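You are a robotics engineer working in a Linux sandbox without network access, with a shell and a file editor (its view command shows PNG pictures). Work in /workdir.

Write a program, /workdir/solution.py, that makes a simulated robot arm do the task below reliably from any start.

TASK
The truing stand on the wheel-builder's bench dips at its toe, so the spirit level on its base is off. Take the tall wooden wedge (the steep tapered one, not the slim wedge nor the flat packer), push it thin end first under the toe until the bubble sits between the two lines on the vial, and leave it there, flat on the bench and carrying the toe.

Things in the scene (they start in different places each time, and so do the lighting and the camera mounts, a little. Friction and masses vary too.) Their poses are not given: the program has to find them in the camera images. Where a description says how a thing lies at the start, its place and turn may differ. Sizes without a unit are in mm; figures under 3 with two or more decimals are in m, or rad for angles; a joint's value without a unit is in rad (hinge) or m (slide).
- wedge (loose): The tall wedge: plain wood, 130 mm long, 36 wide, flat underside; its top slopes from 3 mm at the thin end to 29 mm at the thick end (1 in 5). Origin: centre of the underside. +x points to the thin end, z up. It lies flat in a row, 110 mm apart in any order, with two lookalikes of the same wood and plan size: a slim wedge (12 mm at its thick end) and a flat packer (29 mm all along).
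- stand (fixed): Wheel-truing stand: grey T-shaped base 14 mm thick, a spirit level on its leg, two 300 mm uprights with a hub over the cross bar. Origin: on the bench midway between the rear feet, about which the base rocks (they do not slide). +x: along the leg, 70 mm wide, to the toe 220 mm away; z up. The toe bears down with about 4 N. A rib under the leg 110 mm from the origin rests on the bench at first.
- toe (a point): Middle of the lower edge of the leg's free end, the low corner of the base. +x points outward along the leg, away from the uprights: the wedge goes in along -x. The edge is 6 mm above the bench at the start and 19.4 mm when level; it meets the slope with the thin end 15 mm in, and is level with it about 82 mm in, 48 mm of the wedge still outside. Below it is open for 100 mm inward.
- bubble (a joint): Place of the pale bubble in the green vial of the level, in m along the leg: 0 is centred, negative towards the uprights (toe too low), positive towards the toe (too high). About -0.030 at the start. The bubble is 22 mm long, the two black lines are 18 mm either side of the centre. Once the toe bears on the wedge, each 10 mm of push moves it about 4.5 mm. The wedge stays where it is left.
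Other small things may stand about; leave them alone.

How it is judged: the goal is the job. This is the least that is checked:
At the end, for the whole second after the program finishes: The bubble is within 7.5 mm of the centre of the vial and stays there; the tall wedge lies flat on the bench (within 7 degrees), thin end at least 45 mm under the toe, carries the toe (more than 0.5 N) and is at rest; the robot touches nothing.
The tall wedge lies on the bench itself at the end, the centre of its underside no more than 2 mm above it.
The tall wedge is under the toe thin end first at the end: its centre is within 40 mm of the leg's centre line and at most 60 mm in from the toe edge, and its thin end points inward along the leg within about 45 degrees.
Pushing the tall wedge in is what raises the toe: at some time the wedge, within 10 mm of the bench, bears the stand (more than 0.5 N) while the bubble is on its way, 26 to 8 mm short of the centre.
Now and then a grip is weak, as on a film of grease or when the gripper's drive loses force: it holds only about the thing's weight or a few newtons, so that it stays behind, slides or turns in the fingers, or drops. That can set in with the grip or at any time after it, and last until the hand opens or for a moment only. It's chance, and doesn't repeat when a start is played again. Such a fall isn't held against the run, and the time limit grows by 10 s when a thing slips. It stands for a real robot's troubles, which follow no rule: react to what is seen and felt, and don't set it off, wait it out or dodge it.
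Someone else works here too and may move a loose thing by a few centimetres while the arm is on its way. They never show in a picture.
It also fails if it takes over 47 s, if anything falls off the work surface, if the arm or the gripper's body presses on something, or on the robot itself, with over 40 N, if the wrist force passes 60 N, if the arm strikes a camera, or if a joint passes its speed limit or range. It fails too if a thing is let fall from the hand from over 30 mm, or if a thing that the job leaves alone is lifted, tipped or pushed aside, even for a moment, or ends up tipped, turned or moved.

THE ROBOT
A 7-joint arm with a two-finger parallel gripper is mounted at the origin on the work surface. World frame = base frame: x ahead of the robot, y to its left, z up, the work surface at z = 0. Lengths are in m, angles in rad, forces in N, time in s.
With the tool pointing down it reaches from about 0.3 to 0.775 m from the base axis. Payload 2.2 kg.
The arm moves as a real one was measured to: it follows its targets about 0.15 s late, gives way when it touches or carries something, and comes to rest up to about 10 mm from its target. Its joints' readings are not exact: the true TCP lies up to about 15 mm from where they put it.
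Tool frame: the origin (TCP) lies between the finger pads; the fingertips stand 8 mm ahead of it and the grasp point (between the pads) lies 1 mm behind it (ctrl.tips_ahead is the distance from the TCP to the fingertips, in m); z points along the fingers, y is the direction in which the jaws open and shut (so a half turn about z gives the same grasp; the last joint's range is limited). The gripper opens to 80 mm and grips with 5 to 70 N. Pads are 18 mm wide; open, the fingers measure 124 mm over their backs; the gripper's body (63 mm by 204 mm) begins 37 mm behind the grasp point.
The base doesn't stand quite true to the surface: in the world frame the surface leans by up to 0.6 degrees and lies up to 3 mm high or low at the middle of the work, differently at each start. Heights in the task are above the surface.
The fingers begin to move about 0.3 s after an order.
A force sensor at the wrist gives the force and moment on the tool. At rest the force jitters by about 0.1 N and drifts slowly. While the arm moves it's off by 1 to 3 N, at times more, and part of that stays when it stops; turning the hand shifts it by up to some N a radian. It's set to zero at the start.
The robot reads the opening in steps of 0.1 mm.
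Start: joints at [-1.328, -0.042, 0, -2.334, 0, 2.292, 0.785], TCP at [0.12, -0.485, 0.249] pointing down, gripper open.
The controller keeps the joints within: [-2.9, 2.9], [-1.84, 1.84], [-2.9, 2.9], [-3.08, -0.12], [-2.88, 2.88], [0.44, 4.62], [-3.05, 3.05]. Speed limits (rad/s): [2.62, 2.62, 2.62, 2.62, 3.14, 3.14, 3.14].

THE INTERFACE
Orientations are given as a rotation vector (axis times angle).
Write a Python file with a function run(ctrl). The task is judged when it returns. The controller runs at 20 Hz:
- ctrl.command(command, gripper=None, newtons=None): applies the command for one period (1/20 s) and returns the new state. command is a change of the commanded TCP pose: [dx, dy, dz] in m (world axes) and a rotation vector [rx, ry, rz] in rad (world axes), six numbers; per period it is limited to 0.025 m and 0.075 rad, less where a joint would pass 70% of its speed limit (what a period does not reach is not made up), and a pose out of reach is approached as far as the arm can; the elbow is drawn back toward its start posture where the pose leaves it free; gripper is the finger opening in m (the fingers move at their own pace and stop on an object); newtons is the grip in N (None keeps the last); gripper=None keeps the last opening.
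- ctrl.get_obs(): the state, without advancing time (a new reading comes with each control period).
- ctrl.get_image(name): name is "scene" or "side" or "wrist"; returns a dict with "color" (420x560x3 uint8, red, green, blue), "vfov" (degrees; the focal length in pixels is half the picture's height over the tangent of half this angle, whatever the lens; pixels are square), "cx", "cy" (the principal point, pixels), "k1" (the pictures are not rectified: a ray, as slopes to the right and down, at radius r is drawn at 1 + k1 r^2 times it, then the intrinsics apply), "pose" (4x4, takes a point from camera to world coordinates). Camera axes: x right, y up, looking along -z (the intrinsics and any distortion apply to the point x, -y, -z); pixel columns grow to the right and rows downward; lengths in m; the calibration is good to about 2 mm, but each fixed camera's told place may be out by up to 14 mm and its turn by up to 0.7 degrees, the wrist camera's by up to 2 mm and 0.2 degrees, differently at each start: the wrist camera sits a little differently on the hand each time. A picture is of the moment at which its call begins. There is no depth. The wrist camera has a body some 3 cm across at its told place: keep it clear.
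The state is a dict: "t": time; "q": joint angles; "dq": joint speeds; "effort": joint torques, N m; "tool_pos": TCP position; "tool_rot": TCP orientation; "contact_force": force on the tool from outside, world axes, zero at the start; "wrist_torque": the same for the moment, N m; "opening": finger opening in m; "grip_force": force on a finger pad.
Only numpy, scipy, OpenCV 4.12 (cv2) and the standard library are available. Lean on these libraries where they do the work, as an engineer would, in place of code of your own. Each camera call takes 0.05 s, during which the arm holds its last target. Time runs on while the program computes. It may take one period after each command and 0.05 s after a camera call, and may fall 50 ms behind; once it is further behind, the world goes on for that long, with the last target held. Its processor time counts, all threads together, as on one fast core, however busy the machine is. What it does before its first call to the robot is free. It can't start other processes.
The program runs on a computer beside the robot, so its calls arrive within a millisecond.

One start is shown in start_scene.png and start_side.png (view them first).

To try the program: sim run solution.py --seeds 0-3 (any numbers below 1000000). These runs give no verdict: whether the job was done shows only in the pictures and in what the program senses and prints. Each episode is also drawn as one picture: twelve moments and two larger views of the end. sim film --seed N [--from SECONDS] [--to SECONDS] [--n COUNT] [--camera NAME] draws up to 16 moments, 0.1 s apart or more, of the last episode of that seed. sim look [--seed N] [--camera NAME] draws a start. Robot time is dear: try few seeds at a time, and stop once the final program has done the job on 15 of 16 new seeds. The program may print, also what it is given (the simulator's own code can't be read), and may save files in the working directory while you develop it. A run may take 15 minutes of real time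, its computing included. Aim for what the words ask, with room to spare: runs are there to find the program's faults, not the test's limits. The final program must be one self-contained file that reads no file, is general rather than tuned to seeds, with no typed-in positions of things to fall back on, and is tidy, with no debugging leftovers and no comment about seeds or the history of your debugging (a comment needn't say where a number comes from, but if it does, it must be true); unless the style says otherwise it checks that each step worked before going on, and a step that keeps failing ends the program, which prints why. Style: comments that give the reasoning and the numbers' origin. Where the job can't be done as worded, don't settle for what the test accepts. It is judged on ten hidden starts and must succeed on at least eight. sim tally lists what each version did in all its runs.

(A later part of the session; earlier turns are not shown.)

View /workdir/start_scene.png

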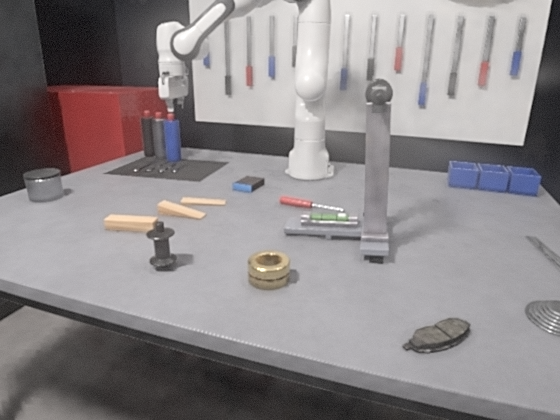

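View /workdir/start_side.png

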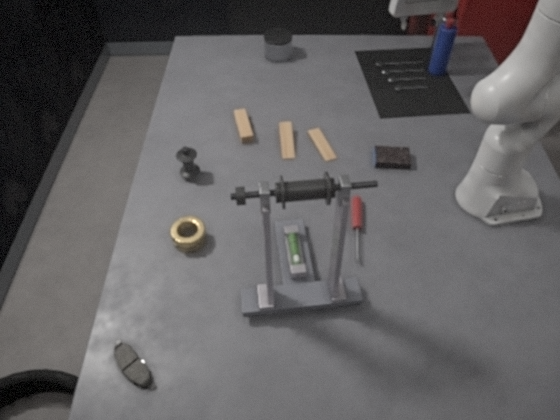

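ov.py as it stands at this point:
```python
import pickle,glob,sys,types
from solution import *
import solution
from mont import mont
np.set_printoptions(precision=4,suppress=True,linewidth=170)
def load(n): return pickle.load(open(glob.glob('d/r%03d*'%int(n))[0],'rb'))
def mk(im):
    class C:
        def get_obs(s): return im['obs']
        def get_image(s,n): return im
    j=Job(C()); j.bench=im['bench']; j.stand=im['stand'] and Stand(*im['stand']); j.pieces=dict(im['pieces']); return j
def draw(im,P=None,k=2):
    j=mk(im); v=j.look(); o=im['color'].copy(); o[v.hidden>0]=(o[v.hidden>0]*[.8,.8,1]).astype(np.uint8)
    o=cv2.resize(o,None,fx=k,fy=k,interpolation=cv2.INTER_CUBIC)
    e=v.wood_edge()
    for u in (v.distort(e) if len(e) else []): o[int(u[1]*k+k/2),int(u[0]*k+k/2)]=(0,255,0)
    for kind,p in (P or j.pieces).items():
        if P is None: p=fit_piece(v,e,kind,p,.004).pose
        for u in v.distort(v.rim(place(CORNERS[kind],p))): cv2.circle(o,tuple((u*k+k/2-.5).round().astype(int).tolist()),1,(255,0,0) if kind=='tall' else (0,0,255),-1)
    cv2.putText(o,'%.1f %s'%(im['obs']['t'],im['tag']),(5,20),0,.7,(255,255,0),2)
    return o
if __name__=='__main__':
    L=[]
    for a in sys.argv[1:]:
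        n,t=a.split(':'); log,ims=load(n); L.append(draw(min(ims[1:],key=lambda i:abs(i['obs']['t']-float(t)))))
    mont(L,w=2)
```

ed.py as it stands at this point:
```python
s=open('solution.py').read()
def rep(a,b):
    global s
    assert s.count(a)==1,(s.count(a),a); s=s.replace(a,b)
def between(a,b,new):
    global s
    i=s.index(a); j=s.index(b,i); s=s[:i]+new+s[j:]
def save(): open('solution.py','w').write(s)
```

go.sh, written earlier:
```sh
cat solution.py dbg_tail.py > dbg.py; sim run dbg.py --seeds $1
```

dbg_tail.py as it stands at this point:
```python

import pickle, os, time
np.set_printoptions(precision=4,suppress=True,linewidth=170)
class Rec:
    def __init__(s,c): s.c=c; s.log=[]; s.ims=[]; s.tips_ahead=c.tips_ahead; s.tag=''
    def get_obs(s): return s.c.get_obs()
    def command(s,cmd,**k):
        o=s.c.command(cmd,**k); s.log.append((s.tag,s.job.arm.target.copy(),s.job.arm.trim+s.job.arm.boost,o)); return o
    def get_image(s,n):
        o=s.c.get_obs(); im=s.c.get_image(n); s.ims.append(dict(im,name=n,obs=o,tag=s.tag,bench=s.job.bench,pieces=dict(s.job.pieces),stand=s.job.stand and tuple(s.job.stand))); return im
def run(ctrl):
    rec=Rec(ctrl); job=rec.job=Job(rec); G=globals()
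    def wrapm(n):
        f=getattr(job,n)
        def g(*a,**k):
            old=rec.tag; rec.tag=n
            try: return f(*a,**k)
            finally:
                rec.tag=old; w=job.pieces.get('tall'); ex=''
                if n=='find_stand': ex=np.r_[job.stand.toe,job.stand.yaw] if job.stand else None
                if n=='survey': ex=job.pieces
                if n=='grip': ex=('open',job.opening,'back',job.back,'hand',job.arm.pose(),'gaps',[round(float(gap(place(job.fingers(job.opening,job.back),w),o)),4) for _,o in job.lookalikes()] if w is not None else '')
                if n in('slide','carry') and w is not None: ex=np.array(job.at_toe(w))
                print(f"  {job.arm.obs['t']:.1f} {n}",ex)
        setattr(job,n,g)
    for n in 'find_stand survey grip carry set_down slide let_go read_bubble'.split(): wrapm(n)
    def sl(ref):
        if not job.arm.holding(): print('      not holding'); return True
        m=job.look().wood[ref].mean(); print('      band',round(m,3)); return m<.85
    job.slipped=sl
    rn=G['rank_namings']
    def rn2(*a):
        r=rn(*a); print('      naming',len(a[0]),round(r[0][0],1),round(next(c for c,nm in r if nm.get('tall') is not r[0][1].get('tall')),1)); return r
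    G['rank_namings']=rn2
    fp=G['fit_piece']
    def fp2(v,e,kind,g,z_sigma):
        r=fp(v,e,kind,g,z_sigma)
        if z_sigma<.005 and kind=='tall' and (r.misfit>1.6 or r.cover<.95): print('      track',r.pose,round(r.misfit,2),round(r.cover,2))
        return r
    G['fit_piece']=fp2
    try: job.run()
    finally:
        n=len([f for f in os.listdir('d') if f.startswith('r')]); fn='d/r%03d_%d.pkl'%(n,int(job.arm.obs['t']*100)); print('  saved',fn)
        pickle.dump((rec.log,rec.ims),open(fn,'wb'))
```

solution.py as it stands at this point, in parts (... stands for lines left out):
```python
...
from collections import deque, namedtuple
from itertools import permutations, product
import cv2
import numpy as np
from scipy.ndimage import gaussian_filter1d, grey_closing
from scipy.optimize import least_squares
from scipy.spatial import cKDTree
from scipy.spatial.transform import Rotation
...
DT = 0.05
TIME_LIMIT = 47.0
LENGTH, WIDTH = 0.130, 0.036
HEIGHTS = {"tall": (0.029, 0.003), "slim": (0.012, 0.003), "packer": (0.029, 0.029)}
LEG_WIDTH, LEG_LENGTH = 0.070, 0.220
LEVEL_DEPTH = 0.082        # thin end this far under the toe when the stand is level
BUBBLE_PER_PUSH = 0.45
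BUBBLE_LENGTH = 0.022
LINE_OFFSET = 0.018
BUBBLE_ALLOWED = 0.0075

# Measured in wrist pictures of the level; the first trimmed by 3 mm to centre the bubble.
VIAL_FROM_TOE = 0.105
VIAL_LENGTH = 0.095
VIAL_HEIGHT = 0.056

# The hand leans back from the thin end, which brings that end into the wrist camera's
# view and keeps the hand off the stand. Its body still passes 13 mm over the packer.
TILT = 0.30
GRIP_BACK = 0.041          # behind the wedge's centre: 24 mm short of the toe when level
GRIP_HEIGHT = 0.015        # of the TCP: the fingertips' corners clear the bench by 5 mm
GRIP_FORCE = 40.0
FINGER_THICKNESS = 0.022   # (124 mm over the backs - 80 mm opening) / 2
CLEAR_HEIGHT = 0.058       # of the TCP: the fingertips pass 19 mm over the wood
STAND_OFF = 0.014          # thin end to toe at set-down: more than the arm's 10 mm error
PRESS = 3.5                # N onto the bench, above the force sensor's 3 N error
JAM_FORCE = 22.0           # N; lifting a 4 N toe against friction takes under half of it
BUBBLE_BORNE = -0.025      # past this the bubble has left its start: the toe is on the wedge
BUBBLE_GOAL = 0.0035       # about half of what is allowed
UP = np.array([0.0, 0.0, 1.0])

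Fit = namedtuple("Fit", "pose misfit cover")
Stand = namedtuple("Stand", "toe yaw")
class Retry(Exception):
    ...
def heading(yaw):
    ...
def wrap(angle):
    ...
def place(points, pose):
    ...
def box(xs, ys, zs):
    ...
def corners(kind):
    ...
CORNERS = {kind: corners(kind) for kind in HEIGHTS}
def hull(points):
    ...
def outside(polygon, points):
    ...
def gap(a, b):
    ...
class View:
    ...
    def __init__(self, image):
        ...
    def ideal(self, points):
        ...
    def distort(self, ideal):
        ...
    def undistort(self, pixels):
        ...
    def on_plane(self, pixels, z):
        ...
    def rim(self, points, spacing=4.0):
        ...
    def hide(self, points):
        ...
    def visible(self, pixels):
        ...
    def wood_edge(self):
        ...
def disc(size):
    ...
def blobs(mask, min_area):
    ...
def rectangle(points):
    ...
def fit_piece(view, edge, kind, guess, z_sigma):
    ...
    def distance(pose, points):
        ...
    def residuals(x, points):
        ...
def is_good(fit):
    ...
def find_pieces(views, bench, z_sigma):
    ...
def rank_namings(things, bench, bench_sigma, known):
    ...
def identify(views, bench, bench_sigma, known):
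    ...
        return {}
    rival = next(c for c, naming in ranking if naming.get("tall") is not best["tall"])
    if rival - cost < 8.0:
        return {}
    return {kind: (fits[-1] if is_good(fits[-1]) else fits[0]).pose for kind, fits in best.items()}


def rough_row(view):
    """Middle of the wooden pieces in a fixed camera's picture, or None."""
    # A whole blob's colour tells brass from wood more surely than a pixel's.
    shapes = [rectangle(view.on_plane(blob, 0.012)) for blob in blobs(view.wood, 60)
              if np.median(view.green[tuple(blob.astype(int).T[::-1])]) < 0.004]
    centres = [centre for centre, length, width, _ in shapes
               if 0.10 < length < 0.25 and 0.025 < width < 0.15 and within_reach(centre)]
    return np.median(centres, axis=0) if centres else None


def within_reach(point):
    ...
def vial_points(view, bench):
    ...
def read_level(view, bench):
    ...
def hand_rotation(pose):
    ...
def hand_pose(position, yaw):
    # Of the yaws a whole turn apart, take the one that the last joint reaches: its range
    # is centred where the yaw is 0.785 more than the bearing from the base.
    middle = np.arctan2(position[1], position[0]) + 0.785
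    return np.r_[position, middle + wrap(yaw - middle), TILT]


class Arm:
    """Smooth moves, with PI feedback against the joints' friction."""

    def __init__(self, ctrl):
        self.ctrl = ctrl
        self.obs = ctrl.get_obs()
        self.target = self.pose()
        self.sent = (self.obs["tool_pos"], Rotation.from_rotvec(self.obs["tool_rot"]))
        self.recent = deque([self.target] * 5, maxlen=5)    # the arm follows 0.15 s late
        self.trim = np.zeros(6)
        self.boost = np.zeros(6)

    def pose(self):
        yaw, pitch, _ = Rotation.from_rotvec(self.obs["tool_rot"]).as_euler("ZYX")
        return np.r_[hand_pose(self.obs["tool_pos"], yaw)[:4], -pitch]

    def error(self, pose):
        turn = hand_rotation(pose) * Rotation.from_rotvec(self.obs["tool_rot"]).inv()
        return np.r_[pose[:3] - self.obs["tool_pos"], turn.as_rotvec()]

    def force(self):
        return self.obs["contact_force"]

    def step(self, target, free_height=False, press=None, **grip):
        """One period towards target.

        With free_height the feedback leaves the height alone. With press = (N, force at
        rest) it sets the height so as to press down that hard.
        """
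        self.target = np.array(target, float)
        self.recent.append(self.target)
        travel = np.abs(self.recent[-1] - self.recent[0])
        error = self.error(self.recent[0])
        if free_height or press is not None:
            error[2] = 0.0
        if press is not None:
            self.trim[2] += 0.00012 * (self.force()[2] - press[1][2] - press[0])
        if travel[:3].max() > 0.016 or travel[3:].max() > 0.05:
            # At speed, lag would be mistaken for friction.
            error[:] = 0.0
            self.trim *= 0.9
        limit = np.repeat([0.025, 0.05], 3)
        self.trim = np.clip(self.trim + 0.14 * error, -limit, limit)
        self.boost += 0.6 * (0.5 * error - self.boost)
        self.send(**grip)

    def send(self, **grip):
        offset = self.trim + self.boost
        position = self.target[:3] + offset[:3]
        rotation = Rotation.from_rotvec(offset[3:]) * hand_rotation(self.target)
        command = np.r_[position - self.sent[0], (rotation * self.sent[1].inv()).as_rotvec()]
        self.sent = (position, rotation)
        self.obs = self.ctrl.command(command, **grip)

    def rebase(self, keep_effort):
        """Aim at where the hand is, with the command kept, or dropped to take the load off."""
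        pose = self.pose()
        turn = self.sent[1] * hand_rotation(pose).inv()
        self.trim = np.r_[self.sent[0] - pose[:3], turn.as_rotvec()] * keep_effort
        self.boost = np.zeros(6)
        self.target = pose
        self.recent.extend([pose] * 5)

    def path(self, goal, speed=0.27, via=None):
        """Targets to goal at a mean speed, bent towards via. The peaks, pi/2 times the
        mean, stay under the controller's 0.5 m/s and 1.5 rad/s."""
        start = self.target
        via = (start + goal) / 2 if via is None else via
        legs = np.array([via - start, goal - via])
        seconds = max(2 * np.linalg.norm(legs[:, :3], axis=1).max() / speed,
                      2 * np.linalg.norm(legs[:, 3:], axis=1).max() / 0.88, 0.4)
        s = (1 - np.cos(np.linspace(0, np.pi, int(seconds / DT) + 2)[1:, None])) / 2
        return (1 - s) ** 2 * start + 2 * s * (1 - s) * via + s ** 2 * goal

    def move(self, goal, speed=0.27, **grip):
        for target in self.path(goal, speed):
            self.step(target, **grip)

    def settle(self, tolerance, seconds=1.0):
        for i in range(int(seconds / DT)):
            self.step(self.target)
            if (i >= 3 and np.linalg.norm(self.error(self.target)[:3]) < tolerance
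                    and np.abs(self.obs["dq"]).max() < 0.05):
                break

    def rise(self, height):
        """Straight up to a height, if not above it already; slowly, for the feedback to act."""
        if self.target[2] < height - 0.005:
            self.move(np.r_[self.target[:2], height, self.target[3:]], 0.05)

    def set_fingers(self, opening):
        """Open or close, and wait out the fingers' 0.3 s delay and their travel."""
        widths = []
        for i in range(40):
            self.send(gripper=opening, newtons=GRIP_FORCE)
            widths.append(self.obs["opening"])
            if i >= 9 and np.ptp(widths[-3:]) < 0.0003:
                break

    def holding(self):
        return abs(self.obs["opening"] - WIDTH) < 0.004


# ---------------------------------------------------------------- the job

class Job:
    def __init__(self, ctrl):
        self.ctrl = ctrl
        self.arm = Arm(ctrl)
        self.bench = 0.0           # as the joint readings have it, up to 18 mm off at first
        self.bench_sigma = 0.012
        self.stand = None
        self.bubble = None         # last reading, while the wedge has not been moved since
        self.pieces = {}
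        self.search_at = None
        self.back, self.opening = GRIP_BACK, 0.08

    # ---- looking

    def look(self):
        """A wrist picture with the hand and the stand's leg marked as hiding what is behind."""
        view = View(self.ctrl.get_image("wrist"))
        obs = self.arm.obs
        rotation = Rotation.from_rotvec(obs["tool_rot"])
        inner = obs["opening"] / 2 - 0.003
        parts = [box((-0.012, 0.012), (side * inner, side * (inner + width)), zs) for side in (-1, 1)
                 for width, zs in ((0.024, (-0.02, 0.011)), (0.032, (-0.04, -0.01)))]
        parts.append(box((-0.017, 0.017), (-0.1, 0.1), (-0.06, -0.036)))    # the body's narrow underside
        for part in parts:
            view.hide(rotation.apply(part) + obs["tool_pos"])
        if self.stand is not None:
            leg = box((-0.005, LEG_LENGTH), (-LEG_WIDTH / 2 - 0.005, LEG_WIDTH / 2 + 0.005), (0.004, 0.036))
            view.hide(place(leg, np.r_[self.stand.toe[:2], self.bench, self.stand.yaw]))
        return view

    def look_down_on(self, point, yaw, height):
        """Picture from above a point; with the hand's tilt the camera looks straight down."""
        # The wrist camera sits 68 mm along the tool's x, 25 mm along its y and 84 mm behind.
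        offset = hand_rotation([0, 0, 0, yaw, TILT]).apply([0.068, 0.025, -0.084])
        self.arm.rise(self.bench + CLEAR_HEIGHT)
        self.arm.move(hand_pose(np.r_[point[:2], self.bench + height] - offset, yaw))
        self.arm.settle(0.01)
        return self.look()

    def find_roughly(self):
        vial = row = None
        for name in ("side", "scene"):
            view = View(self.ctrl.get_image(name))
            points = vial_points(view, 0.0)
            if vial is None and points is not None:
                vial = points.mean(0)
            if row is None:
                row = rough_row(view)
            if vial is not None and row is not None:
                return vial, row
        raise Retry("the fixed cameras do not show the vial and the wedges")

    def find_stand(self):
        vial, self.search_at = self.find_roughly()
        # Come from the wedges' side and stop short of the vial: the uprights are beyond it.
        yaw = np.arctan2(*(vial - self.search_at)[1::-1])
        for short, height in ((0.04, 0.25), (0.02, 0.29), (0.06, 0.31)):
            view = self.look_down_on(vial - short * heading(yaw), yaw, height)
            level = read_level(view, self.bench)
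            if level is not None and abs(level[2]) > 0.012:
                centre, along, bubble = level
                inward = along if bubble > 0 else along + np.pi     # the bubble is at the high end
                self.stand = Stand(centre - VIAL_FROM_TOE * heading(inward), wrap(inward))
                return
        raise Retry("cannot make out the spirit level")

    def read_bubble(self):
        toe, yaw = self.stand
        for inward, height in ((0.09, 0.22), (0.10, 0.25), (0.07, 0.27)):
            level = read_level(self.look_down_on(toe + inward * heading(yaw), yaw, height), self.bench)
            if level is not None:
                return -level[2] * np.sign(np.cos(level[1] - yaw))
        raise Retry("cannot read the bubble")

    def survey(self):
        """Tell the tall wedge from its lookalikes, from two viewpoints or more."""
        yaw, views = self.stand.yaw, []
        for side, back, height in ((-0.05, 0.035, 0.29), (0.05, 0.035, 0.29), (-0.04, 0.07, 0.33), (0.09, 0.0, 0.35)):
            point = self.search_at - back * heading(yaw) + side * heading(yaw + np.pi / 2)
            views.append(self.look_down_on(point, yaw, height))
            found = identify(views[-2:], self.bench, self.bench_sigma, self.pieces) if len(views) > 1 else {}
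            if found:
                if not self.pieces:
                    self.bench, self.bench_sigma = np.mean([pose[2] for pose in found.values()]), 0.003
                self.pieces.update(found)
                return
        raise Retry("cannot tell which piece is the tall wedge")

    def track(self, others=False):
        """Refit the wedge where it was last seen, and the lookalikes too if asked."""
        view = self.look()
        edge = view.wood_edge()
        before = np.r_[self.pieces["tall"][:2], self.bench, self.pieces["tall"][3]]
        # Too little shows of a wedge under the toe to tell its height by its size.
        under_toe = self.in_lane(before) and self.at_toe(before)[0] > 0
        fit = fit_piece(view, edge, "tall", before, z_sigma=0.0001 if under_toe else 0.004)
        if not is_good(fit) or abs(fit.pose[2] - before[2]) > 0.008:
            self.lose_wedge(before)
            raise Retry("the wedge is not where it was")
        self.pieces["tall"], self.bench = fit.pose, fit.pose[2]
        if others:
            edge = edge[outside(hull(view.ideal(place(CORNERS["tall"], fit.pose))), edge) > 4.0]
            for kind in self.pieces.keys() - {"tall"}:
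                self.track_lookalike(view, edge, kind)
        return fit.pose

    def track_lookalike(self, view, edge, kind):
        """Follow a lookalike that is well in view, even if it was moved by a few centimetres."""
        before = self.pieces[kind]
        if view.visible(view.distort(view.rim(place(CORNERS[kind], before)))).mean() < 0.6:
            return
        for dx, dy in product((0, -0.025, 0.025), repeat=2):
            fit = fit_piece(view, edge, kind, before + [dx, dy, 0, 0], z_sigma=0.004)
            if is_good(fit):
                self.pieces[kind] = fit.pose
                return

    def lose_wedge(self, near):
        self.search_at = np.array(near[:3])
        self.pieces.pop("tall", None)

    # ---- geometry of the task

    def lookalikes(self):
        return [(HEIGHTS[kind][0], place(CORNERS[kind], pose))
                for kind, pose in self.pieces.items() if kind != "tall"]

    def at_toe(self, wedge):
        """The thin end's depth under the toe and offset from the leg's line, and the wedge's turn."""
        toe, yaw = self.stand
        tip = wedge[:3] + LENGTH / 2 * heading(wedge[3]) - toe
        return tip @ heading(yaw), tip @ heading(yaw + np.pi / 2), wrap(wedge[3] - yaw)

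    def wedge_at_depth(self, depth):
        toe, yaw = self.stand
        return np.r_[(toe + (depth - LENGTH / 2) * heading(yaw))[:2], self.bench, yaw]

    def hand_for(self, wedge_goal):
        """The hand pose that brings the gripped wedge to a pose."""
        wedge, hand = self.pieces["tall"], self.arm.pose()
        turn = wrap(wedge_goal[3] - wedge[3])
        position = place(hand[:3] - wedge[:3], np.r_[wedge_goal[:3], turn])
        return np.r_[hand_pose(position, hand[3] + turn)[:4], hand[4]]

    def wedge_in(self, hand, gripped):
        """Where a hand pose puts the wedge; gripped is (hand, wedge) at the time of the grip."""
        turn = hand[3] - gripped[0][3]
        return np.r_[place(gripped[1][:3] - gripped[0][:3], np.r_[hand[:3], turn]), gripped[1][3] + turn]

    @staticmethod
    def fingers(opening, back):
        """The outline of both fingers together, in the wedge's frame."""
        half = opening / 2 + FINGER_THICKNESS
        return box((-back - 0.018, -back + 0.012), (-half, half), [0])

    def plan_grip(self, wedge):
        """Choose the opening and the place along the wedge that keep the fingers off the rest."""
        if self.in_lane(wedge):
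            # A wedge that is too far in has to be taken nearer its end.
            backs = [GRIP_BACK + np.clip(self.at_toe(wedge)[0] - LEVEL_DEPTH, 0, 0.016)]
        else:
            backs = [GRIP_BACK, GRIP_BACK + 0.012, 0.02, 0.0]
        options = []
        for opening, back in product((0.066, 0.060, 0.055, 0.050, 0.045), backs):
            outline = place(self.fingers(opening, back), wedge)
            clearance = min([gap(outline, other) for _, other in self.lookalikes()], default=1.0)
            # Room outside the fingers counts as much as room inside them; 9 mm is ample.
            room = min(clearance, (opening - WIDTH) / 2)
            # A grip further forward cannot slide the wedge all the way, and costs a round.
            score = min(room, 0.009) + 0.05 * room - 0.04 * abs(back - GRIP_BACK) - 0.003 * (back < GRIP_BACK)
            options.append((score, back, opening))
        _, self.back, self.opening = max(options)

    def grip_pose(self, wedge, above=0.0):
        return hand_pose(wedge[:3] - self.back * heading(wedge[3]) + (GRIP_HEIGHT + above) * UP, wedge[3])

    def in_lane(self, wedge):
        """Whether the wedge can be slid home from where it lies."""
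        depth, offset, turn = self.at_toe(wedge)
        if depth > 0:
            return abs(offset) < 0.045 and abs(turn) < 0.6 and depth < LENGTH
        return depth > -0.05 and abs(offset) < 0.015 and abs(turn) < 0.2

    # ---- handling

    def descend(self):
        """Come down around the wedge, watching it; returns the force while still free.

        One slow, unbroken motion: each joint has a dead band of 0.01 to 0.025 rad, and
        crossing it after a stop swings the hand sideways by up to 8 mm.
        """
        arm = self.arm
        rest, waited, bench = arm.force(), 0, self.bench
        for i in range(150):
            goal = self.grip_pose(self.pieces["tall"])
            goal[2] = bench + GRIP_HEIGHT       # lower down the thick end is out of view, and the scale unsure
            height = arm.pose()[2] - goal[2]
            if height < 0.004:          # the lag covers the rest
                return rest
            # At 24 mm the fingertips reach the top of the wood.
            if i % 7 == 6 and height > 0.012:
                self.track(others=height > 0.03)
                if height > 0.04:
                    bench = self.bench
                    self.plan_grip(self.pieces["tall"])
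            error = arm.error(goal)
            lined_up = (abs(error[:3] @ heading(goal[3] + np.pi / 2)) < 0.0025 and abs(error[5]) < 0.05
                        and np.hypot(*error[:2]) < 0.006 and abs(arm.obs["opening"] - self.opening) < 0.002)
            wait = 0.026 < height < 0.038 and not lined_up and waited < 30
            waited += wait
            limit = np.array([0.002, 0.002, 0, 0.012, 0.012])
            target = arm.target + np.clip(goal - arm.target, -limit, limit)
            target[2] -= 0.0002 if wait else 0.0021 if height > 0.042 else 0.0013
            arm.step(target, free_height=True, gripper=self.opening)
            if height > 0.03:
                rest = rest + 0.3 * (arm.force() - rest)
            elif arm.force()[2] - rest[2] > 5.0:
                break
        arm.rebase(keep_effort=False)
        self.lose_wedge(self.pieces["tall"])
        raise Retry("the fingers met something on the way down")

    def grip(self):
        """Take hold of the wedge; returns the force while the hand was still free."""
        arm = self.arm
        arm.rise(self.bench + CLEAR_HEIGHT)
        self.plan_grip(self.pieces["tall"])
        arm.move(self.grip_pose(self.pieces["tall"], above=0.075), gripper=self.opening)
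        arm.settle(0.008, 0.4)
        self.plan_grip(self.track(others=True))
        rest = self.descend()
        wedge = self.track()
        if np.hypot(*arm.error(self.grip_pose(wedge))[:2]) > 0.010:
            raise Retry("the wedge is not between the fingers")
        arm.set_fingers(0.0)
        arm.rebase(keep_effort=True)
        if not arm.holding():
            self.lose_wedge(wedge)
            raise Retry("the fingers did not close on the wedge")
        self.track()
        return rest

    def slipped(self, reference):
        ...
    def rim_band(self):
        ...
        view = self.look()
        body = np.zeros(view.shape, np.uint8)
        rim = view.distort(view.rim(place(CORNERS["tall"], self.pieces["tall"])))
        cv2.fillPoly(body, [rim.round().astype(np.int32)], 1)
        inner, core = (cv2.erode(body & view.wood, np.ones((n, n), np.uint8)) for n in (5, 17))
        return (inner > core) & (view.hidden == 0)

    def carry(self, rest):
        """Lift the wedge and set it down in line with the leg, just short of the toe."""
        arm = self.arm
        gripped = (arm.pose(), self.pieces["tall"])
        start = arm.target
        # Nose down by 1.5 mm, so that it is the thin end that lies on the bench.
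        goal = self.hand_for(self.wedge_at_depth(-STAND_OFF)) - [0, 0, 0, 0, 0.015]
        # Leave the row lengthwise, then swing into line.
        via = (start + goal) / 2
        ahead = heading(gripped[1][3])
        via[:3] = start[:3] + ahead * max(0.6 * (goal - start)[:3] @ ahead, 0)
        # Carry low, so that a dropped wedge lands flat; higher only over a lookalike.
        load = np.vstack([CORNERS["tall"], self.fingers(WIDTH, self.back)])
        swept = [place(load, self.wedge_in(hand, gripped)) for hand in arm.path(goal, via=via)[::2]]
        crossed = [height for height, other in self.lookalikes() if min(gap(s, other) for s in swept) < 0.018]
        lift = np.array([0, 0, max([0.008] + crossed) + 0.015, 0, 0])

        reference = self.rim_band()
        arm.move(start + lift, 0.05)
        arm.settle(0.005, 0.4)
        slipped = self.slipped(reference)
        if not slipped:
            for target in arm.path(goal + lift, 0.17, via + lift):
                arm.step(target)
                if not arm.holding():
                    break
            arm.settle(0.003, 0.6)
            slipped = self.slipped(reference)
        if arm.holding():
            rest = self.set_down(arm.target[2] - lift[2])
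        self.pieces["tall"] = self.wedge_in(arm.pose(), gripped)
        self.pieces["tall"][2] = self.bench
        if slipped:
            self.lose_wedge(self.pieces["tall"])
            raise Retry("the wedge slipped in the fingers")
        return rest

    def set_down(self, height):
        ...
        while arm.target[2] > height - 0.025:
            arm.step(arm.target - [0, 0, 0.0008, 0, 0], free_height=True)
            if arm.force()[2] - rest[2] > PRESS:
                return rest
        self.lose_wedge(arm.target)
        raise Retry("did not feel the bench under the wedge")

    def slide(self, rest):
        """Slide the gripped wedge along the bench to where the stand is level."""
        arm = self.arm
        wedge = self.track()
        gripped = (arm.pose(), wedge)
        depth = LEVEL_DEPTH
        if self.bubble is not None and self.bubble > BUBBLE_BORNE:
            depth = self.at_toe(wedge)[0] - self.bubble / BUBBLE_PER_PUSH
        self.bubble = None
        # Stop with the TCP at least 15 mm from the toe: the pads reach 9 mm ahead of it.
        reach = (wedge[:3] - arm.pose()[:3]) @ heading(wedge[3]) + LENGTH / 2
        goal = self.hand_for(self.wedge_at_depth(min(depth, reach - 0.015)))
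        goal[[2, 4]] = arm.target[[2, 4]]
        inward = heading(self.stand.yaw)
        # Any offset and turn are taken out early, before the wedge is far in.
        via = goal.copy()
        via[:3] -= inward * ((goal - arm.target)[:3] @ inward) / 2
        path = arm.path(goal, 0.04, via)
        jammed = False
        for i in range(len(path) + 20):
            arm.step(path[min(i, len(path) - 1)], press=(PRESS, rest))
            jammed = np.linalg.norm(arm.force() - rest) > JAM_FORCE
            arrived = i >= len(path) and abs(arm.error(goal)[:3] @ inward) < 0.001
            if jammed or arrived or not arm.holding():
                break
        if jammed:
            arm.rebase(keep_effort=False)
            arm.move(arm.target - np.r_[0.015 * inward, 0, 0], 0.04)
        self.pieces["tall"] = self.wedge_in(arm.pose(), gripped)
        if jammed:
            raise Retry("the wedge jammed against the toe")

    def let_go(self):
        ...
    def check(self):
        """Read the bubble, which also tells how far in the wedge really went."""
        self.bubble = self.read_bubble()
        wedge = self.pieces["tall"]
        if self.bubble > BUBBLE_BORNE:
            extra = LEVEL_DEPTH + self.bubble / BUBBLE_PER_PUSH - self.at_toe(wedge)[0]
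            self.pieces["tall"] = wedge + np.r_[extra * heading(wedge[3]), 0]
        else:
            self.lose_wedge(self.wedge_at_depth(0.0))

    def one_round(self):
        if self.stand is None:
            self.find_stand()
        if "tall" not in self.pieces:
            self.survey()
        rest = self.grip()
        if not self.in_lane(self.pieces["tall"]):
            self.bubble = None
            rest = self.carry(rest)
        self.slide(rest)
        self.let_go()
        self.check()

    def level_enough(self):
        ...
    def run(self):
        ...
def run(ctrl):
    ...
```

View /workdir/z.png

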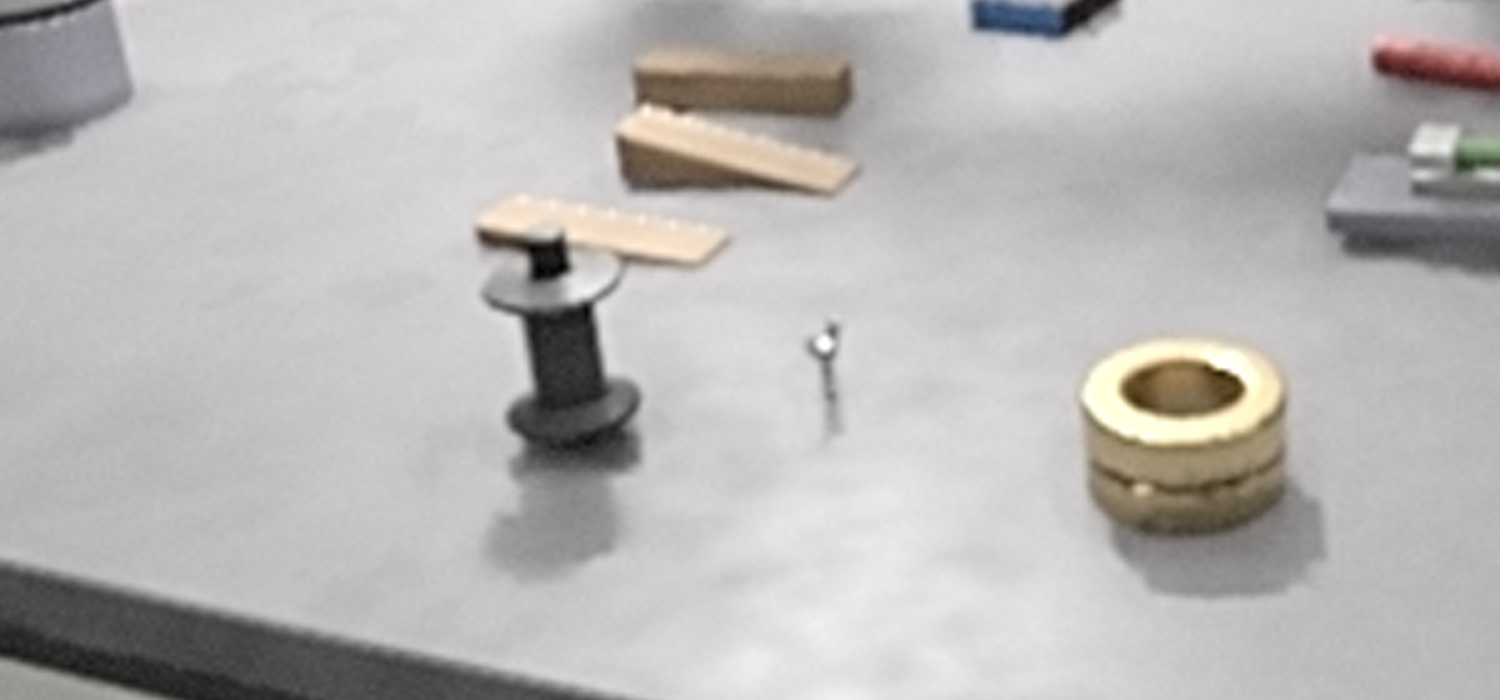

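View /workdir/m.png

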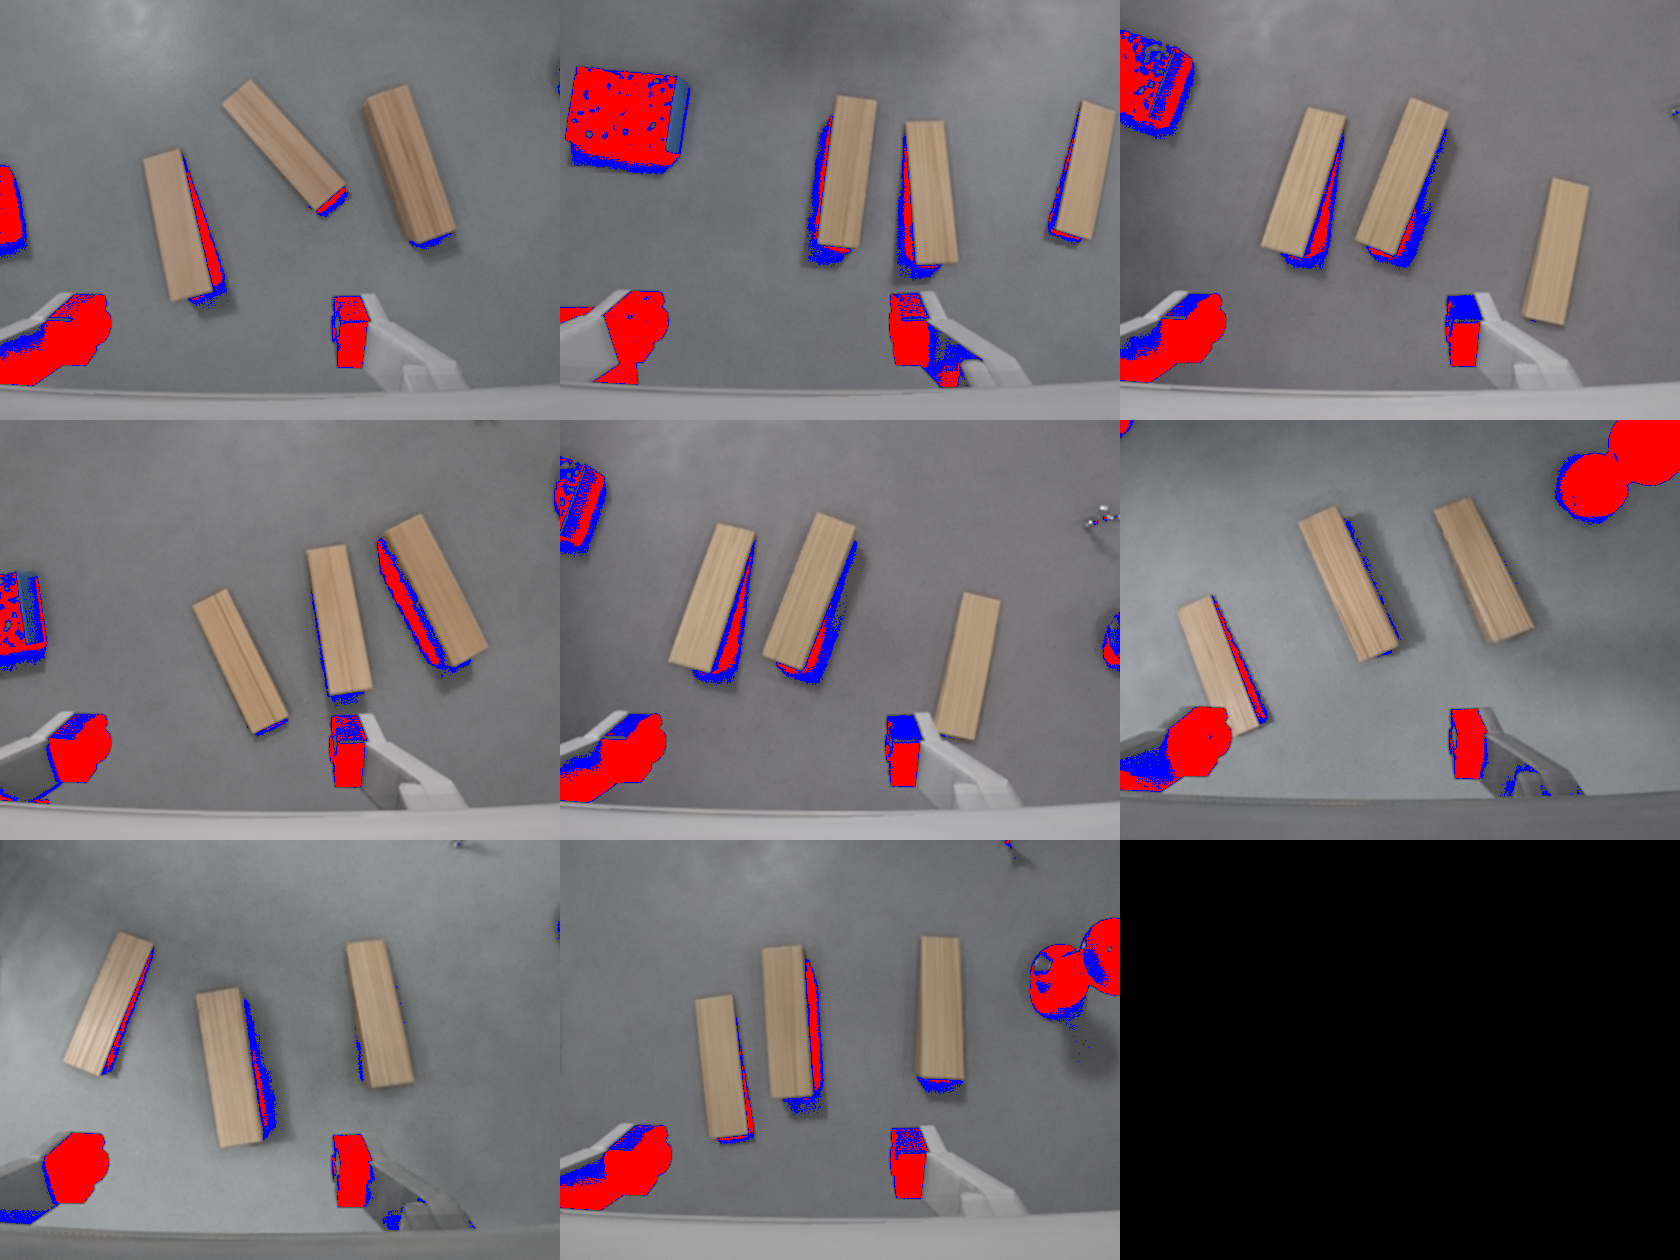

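```bash
cd /workdir; cat > t12.py <<'E'
from ov import *
S=dict(l.split() for l in open('smap.txt'))
v=View(pickle.load(open(S['20'],'rb'))[1])
f=lambda x,y:np.array([[x/5+40-.4,y/5+180-.4]])
for n,b,t in (('hub',(579,455),(547,232)),('flange',(579,455),(552,282)),('ring',(1185,532),(1183,445)),('nut',(830,398),(832,323)),('packer',(830,115),(830,72))):
    p=v.on_plane(f(*b),0)[0]; zs=np.arange(0,.15,.0005)
    e=np.abs(v.distort(v.ideal(p+zs[:,None]*UP))[:,1]-f(*t)[0,1]); print(n,p,zs[e.argmin()])
E
python3 t12.py
```

```text
hub [ 0.8037 -0.1311  0.    ] 0.106
flange [ 0.8037 -0.1311  0.    ] 0.0835
ring [0.7928 0.1391 0.    ] 0.04
nut [ 0.7331 -0.0474  0.    ] 0.038
packer [ 0.4289 -0.2058  0.    ] 0.028
```

```bash
cd /workdir; python3 - <<'E'
from ed import *
between("# The hand leans back","PRESS =",'''# The hand leans back from the thin end, which brings that end into the wrist camera's
# view and keeps the hand off the stand.
TILT = 0.30
GRIP_BACK = 0.041          # behind the wedge's centre: 24 mm short of the toe when level
GRIP_DEPTH = 0.007         # TCP below the slope: fingertips 7 mm and body 44 mm over the bench
GRIP_FORCE = 40.0
FINGER_THICKNESS = 0.022   # (124 mm over the backs - 80 mm opening) / 2
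LIFT = 0.075               # takes the body over the tallest loose thing seen about, 105 mm
CLEAR_HEIGHT = 0.092       # of the TCP, likewise; below it the hand goes straight up or down
STAND_OFF = 0.014          # thin end to toe at set-down: more than the arm's 10 mm error
''')
rep('''def rough_row(view):''','''def find_posts(view, bench):
    """Footprints of dark things that may stand as high as the gripper's body."""
    dark = (view.brightness < 0.55 * np.median(view.brightness[::6, ::6])) & (view.hidden == 0) & (view.wood == 0)
    # Closing bridges highlights; opening removes the narrow shadows of the wood.
    dark = cv2.morphologyEx(cv2.morphologyEx(dark.astype(np.uint8), cv2.MORPH_CLOSE, disc(7)), cv2.MORPH_OPEN, disc(19))
    posts = []
    for blob in blobs(dark, 500):
        # Something upright fills its outline at a low and at a high level alike.
        low, high = (hull(view.on_plane(blob, bench + z)[:, :2]).astype(np.float32) for z in (0.02, 0.05))
        area, footprint = cv2.intersectConvexConvex(low, high)
        if area > 1e-4:
            posts.append(footprint.reshape(-1, 2).astype(float))
    return posts


def rough_row(view):''')
rep("        self.pieces = {}\n","        self.pieces = {}\n        self.posts = []\n")
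rep('''                self.pieces.update(found)
''','''                    self.posts = [post for view in views for post in find_posts(view, self.bench)]
                self.pieces.update(found)
''')
rep("((-0.05, 0.035, 0.29), (0.05, 0.035, 0.29),","((-0.055, 0.03, 0.30), (0.055, 0.03, 0.30),")
rep("parts.append(box((-0.017, 0.017)","parts.append(box((-0.019, 0.019)")
rep("abs(fit.pose[2] - before[2]) > 0.008","abs(fit.pose[2] - before[2]) > 0.012")
rep("travel[:3].max() > 0.016","travel[:3].max() > 0.02")
rep("self.target[3:]], 0.05)\n\n    def set_fingers","self.target[3:]], 0.06)\n\n    def set_fingers")
rep("if self.target[2] < height - 0.005:","if self.target[2] < height - 0.008:")
between("    def lookalikes(","    def at_toe(",'''    def room(self, wedge, back, opening, carried=False):
        """Clearance of the hand around a wedge, and of the wedge if carried, from what must stay."""
        half = opening / 2 + FINGER_THICKNESS
        low = [box((-back - 0.018, -back + 0.012), (-half, half), [0])] + [CORNERS["tall"]] * carried
        body = box((-back - 0.06, -back + 0.02), (-0.102, 0.102), [0])      # leaning, up to 105 mm
        lookalikes = [place(CORNERS[kind], pose) for kind, pose in self.pieces.items() if kind != "tall"]
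        pairs = list(product(low, lookalikes)) + list(product([body], self.posts))
        return min((gap(place(part, wedge), other) for part, other in pairs), default=1.0)

''')
between("    def wedge_at_depth(","    def hand_for(",'''    def wedge_at(self, depth, offset=0.0, turn=0.0):
        """The inverse of at_toe."""
        toe, yaw = self.stand
        tip = toe + depth * heading(yaw) + offset * heading(yaw + np.pi / 2)
        return np.r_[(tip - LENGTH / 2 * heading(yaw + turn))[:2], self.bench, yaw + turn]

''')
rep("self.lose_wedge(self.wedge_at_depth(0.0))","self.lose_wedge(self.wedge_at(0.0))")
rep("self.wedge_at_depth(min(depth","self.wedge_at(min(depth")
between("    @staticmethod\n    def fingers","    def in_lane(",'''    def plan_grip(self, wedge):
        """Choose the opening and the place along the wedge that keep the hand off the rest."""
        if self.in_lane(wedge):
            # A wedge that is too far in has to be taken nearer its end.
            backs = [GRIP_BACK + np.clip(self.at_toe(wedge)[0] - LEVEL_DEPTH, 0, 0.016)]
        else:
            backs = [GRIP_BACK, GRIP_BACK + 0.012, 0.02]
        options = []
        for opening, back in product((0.066, 0.060, 0.055, 0.050, 0.045), backs):
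            # Room outside the fingers counts as much as room inside them; 9 mm is ample.
            room = min(self.room(wedge, back, opening), (opening - WIDTH) / 2)
            # A grip further forward cannot slide the wedge all the way, and costs a round.
            score = min(room, 0.009) + 0.05 * room - 0.04 * abs(back - GRIP_BACK) - 0.003 * (back < GRIP_BACK)
            options.append((score, room, back, opening))
        _, room, self.back, self.opening = max(options)
        return room

    def plan_entry(self, back):
        """Where to set the wedge down: straight before the toe or, if something is near, at a slant."""
        options = []
        for turn, offset in product((0, 0.15, -0.15, 0.3, -0.3, 0.45, -0.45), (0, 0.012, -0.012)):
            # At a slant a corner of the thin end leads.
            pose = self.wedge_at(-STAND_OFF - WIDTH / 2 * abs(np.sin(turn)), offset, turn)
            room = self.room(pose, back, WIDTH, carried=True)
            if room > 0.012 and not options:
                return room, pose
            options.append((min(room, 0.012) - 0.008 * abs(turn) - 0.1 * abs(offset), room, pose))
        return max(options, key=lambda option: option[0])[1:]

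    def grip_pose(self, wedge, above=0.0):
        height = np.interp(self.back, (-LENGTH / 2, LENGTH / 2), HEIGHTS["tall"][::-1]) - GRIP_DEPTH
        return hand_pose(np.r_[(wedge[:3] - self.back * heading(wedge[3]))[:2], self.bench + height + above], wedge[3])

''')
rep('''            goal[2] = bench + GRIP_HEIGHT       # lower down''','''            goal[2] += bench - self.bench       # lower down''')
rep("above=0.075","above=LIFT")
rep('''        self.plan_grip(self.track(others=True))
''','''        wedge = self.track(others=True)
        # The outlines of the hand are some 6 mm generous: the fingers taper, the body is rounded.
        if self.plan_grip(wedge) < -0.006 or not self.in_lane(wedge) and self.plan_entry(self.back)[0] < -0.006:
            raise Retry("there is no room for the hand without pushing something aside")
''')
rep('''            # At 24 mm the fingertips reach the top of the wood.
''','')
rep('''            wait = 0.026''','''            # At 22 mm the fingertips reach the top of the wood: pause above that until lined up.
            wait = 0.026''')
between("    def carry(","    def slide(",'''    def carry(self):
        """Lift the wedge and set it down just short of the toe; returns the force before it lands."""
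        arm = self.arm
        gripped = (arm.pose(), self.pieces["tall"])
        start, lift = arm.target, np.array([0, 0, LIFT, 0, 0])
        # Nose down by 1.5 mm, so that it is the thin end that lies on the bench.
        goal = self.hand_for(self.plan_entry(self.back)[1]) - [0, 0, 0, 0, 0.015]
        # Leave the row lengthwise, so that a dropped wedge does not land on a lookalike.
        via = (start + goal) / 2
        ahead = heading(gripped[1][3])
        via[:3] = start[:3] + ahead * max(0.5 * (goal - start)[:3] @ ahead, 0)

        reference = self.rim_band()
        arm.move(start + lift, 0.06)
        slipped = self.slipped(reference)
        if not slipped:
            for target in arm.path(goal + lift, 0.18, via + lift):
                arm.step(target)
                if not arm.holding():
                    break
            slipped = self.slipped(reference)
        rest = self.set_down(start[2])
        slipped = slipped or not arm.holding()
        self.pieces["tall"] = self.wedge_in(arm.pose(), gripped)
        if slipped:
            self.lose_wedge(self.pieces["tall"])
            raise Retry("the wedge slipped in the fingers")
        return rest

    def set_down(self, height):
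        """Lower the wedge, if still held, until the bench is felt near a height of the hand."""
        arm = self.arm
        arm.settle(0.006, 0.3)
        rest, felt = arm.force(), 0
        while arm.holding() and felt < 2:
            if arm.target[2] < height - 0.03:
                self.lose_wedge(arm.target)
                raise Retry("the bench was not felt under the wedge")
            above = arm.pose()[2] - height
            # Slow for the last 15 mm. Higher up only a hard push counts as contact, which
            # also lays flat a wedge whose thin end has sunk.
            arm.step(arm.target - [0, 0, np.interp(above, (0.015, 0.04), (0.0008, 0.0038)), 0, 0], free_height=True)
            felt = felt + 1 if arm.force()[2] - rest[2] > (PRESS if above < 0.012 else 15.0) else 0
        return rest

''')
rep("rest = self.carry(rest)","rest = self.carry()")
between("        # Any offset and turn are taken","        path = arm.path(goal, 0.04, via)",'''        # Start off the way the wedge points, which takes a slanted one clear before it swings.
        via = arm.target + np.r_[heading(wedge[3]) * 0.4 * ((goal - arm.target)[:3] @ inward), 0, 0]
''')
rep('''        arm.rise(self.bench + CLEAR_HEIGHT)
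        arm.send(gripper=self.opening)''','''        arm.rise(self.bench + CLEAR_HEIGHT)
        arm.send(gripper=self.opening)''')
save()
d=open('dbg_tail.py').read()
import re
a=d.index("'gaps',"); b=d.index("if w is not None else '')",a)
d=d[:a]+"'room',(round(job.room(w,job.back,job.opening),4),job.plan_entry(job.back)[0]) "+d[b:]
d=d.replace("ex=job.pieces\n","ex=(job.pieces,[p.mean(0) for p in job.posts])\n")
open('dbg_tail.py','w').write(d)
E
sh go.sh 5; sh go.sh 22;sh go.sh 26
```

```text
seed 5: ran (33.93 s, 0.33 s of it while the program computed)
  peaks (forces smoothed over 0.04 s; joint_speed as a share of its limit): {'wrist_N': 6.03, 'joint_speed': 0.49}
  printed:
      3.5 find_stand [0.5651 0.1105 0.065  1.4388]
          naming 3 135.7 239.0
      6.5 survey ({'slim': array([ 0.4439, -0.2328,  0.0009,  1.5779]), 'packer': array([ 0.5136, -0.2023,  0.0041,  4.6553]), 'tall': array([ 0.6502, -0.2031,  0.0037,  1.3965])}, [array([ 0.7507, -0.1979]), array([ 0.2984, -0.1771])])
      11.7 grip ('open', 0.066, 'back', 0.041, 'hand', array([ 0.6459, -0.2421,  0.0186,  1.3878,  0.2995]), 'room', (np.float64(0.0123), np.float64(0.10450849732845457)))
          band 1.0
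          band 0.418
      17.0 set_down 
      17.0 carry 
      19.0 let_go 
    At 19.0 s the wedge slipped in the fingers.
          naming 1 32.5 49.2
      21.7 survey ({'slim': array([ 0.4439, -0.2328,  0.0009,  1.5779]), 'packer': array([ 0.5136, -0.2023,  0.0041,  4.6553]), 'tall': array([0.5564, 0.0282, 0.0066, 1.4207])}, [array([ 0.7507, -0.1979]), array([ 0.2984, -0.1771])])
      26.2 grip ('open', 0.066, 'back', np.float64(0.041), 'hand', array([ 0.5515, -0.0086,  0.0212,  1.4136,  0.3062]), 'room', (np.float64(0.1048), np.float64(0.10450849732845457)))
      29.3 slide [ 0.0822 -0.0002 -0.0001]
      31.4 let_go 
      32.6 read_bubble 
    At 32.6 s the bubble is -0.9 mm from the centre.
    Done: the stand is level.
      saved d/r008_3257.pkl
seed 5 drawn, picture: /workdir/pics/film_60_5.png
1 run
seed 22: stopped at 47.00 s: out of time (47.0 s, 1.32 s of it while the program computed)
  peaks (forces smoothed over 0.04 s; joint_speed as a share of its limit): {'wrist_N': 40.15, 'joint_speed': 0.57}
  printed:
      4.0 find_stand [ 0.5587 -0.0148  0.06    1.6598]
          naming 3 59.8 255.0
      7.9 survey ({'packer': array([ 0.6499, -0.2854, -0.0003,  4.8982]), 'tall': array([ 0.5269, -0.2193, -0.0093,  1.3765]), 'slim': array([ 0.4336, -0.2069, -0.0068,  1.3796])}, [])
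          track [ 0.5302 -0.2212 -0.0003  1.3717] 1.65 0.97
          track [ 0.5286 -0.22   -0.0003  1.3734] inf 0.0
      10.8 grip ('open', 0.066, 'back', 0.041, 'hand', array([ 0.6696, -0.3647,  0.0513,  1.3562,  0.3346]), 'room', '')
      11.8 let_go 
    At 11.8 s the wedge is not where it was.
          naming 3 59.1 257.6
      14.7 survey ({'packer': array([ 0.6494, -0.2867,  0.0028,  4.9138]), 'slim': array([ 0.437 , -0.2102, -0.0015,  1.3905]), 'tall': array([ 0.527 , -0.2192, -0.0116,  1.3864])}, [])
      20.6 grip ('open', 0.066, 'back', 0.041, 'hand', array([ 0.6352, -0.382 ,  0.0217,  1.3563,  0.3434]), 'room', '')
      21.8 let_go 
    At 21.8 s the fingers met something on the way down.
          naming 3 30.8 193.8
      25.0 survey ({'packer': array([ 0.6517, -0.2702,  0.0009,  4.9111]), 'slim': array([ 0.4361, -0.2084, -0.0034,  1.3807]), 'tall': array([ 0.5281, -0.2207, -0.0072,  1.377 ])}, [])
      30.1 grip ('open', 0.066, 'back', 0.041, 'hand', array([ 0.6104, -0.3395,  0.0286,  1.3302,  0.3937]), 'room', '')
      31.2 let_go 
    At 31.2 s the fingers met something on the way down.
          naming 3 27.8 161.5
      34.2 survey ({'packer': array([ 0.6517, -0.2699,  0.001 ,  4.9081]), 'slim': array([ 0.438 , -0.2101, -0.0004,  1.3833]), 'tall': array([ 0.5295, -0.2234, -0.0031,  1.3795])}, [])
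      39.7 grip ('open', 0.066, 'back', 0.041, 'hand', array([ 0.5952, -0.3044,  0.0474,  1.3168,  0.407 ]), 'room', '')
      40.5 let_go 
    At 40.5 s the fingers met something on the way down.
          naming 3 52.4 164.8
      43.5 survey ({'packer': array([ 0.6554, -0.2744,  0.0039,  1.7558]), 'slim': array([ 0.439 , -0.2107,  0.0012,  1.3803]), 'tall': array([ 0.5302, -0.2242, -0.0011,  1.3805])}, [])
      47.0 grip ('open', 0.066, 'back', 0.041, 'hand', array([ 0.5923, -0.2755,  0.0534,  1.3054,  0.4225]), 'room', (np.float64(0.0208), np.float64(0.053559912794241216)))
      saved d/r009_4696.pkl
seed 22 drawn, picture: /workdir/pics/film_61_22.png
1 run
seed 26: ran (24.77 s, 0.17 s of it while the program computed)
  peaks (forces smoothed over 0.04 s; joint_speed as a share of its limit): {'wrist_N': 9.8, 'joint_speed': 0.67}
  printed:
      4.0 find_stand [ 0.5713 -0.0238  0.0599  1.6968]
          naming 2 46.8 182.7
      7.2 survey ({'tall': array([ 0.6428, -0.2512,  0.0027,  1.6086]), 'slim': array([ 0.4994, -0.2237,  0.0005,  1.7266])}, [])
      12.1 grip ('open', 0.066, 'back', 0.041, 'hand', array([ 0.6437, -0.2893,  0.0202,  1.587 ,  0.3021]), 'room', (np.float64(0.0565), np.float64(0.03896337756302909)))
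          band 1.0
          band 1.0
      17.3 set_down 
      17.3 carry [-0.0141 -0.0003  0.0006]
      20.3 slide [ 0.0813  0.0003 -0.0001]
      22.5 let_go 
      23.4 read_bubble 
    At 23.4 s the bubble is -3.4 mm from the centre.
    Done: the stand is level.
      saved d/r010_2342.pkl
seed 26 drawn, picture: /workdir/pics/film_62_26.png
1 run
```

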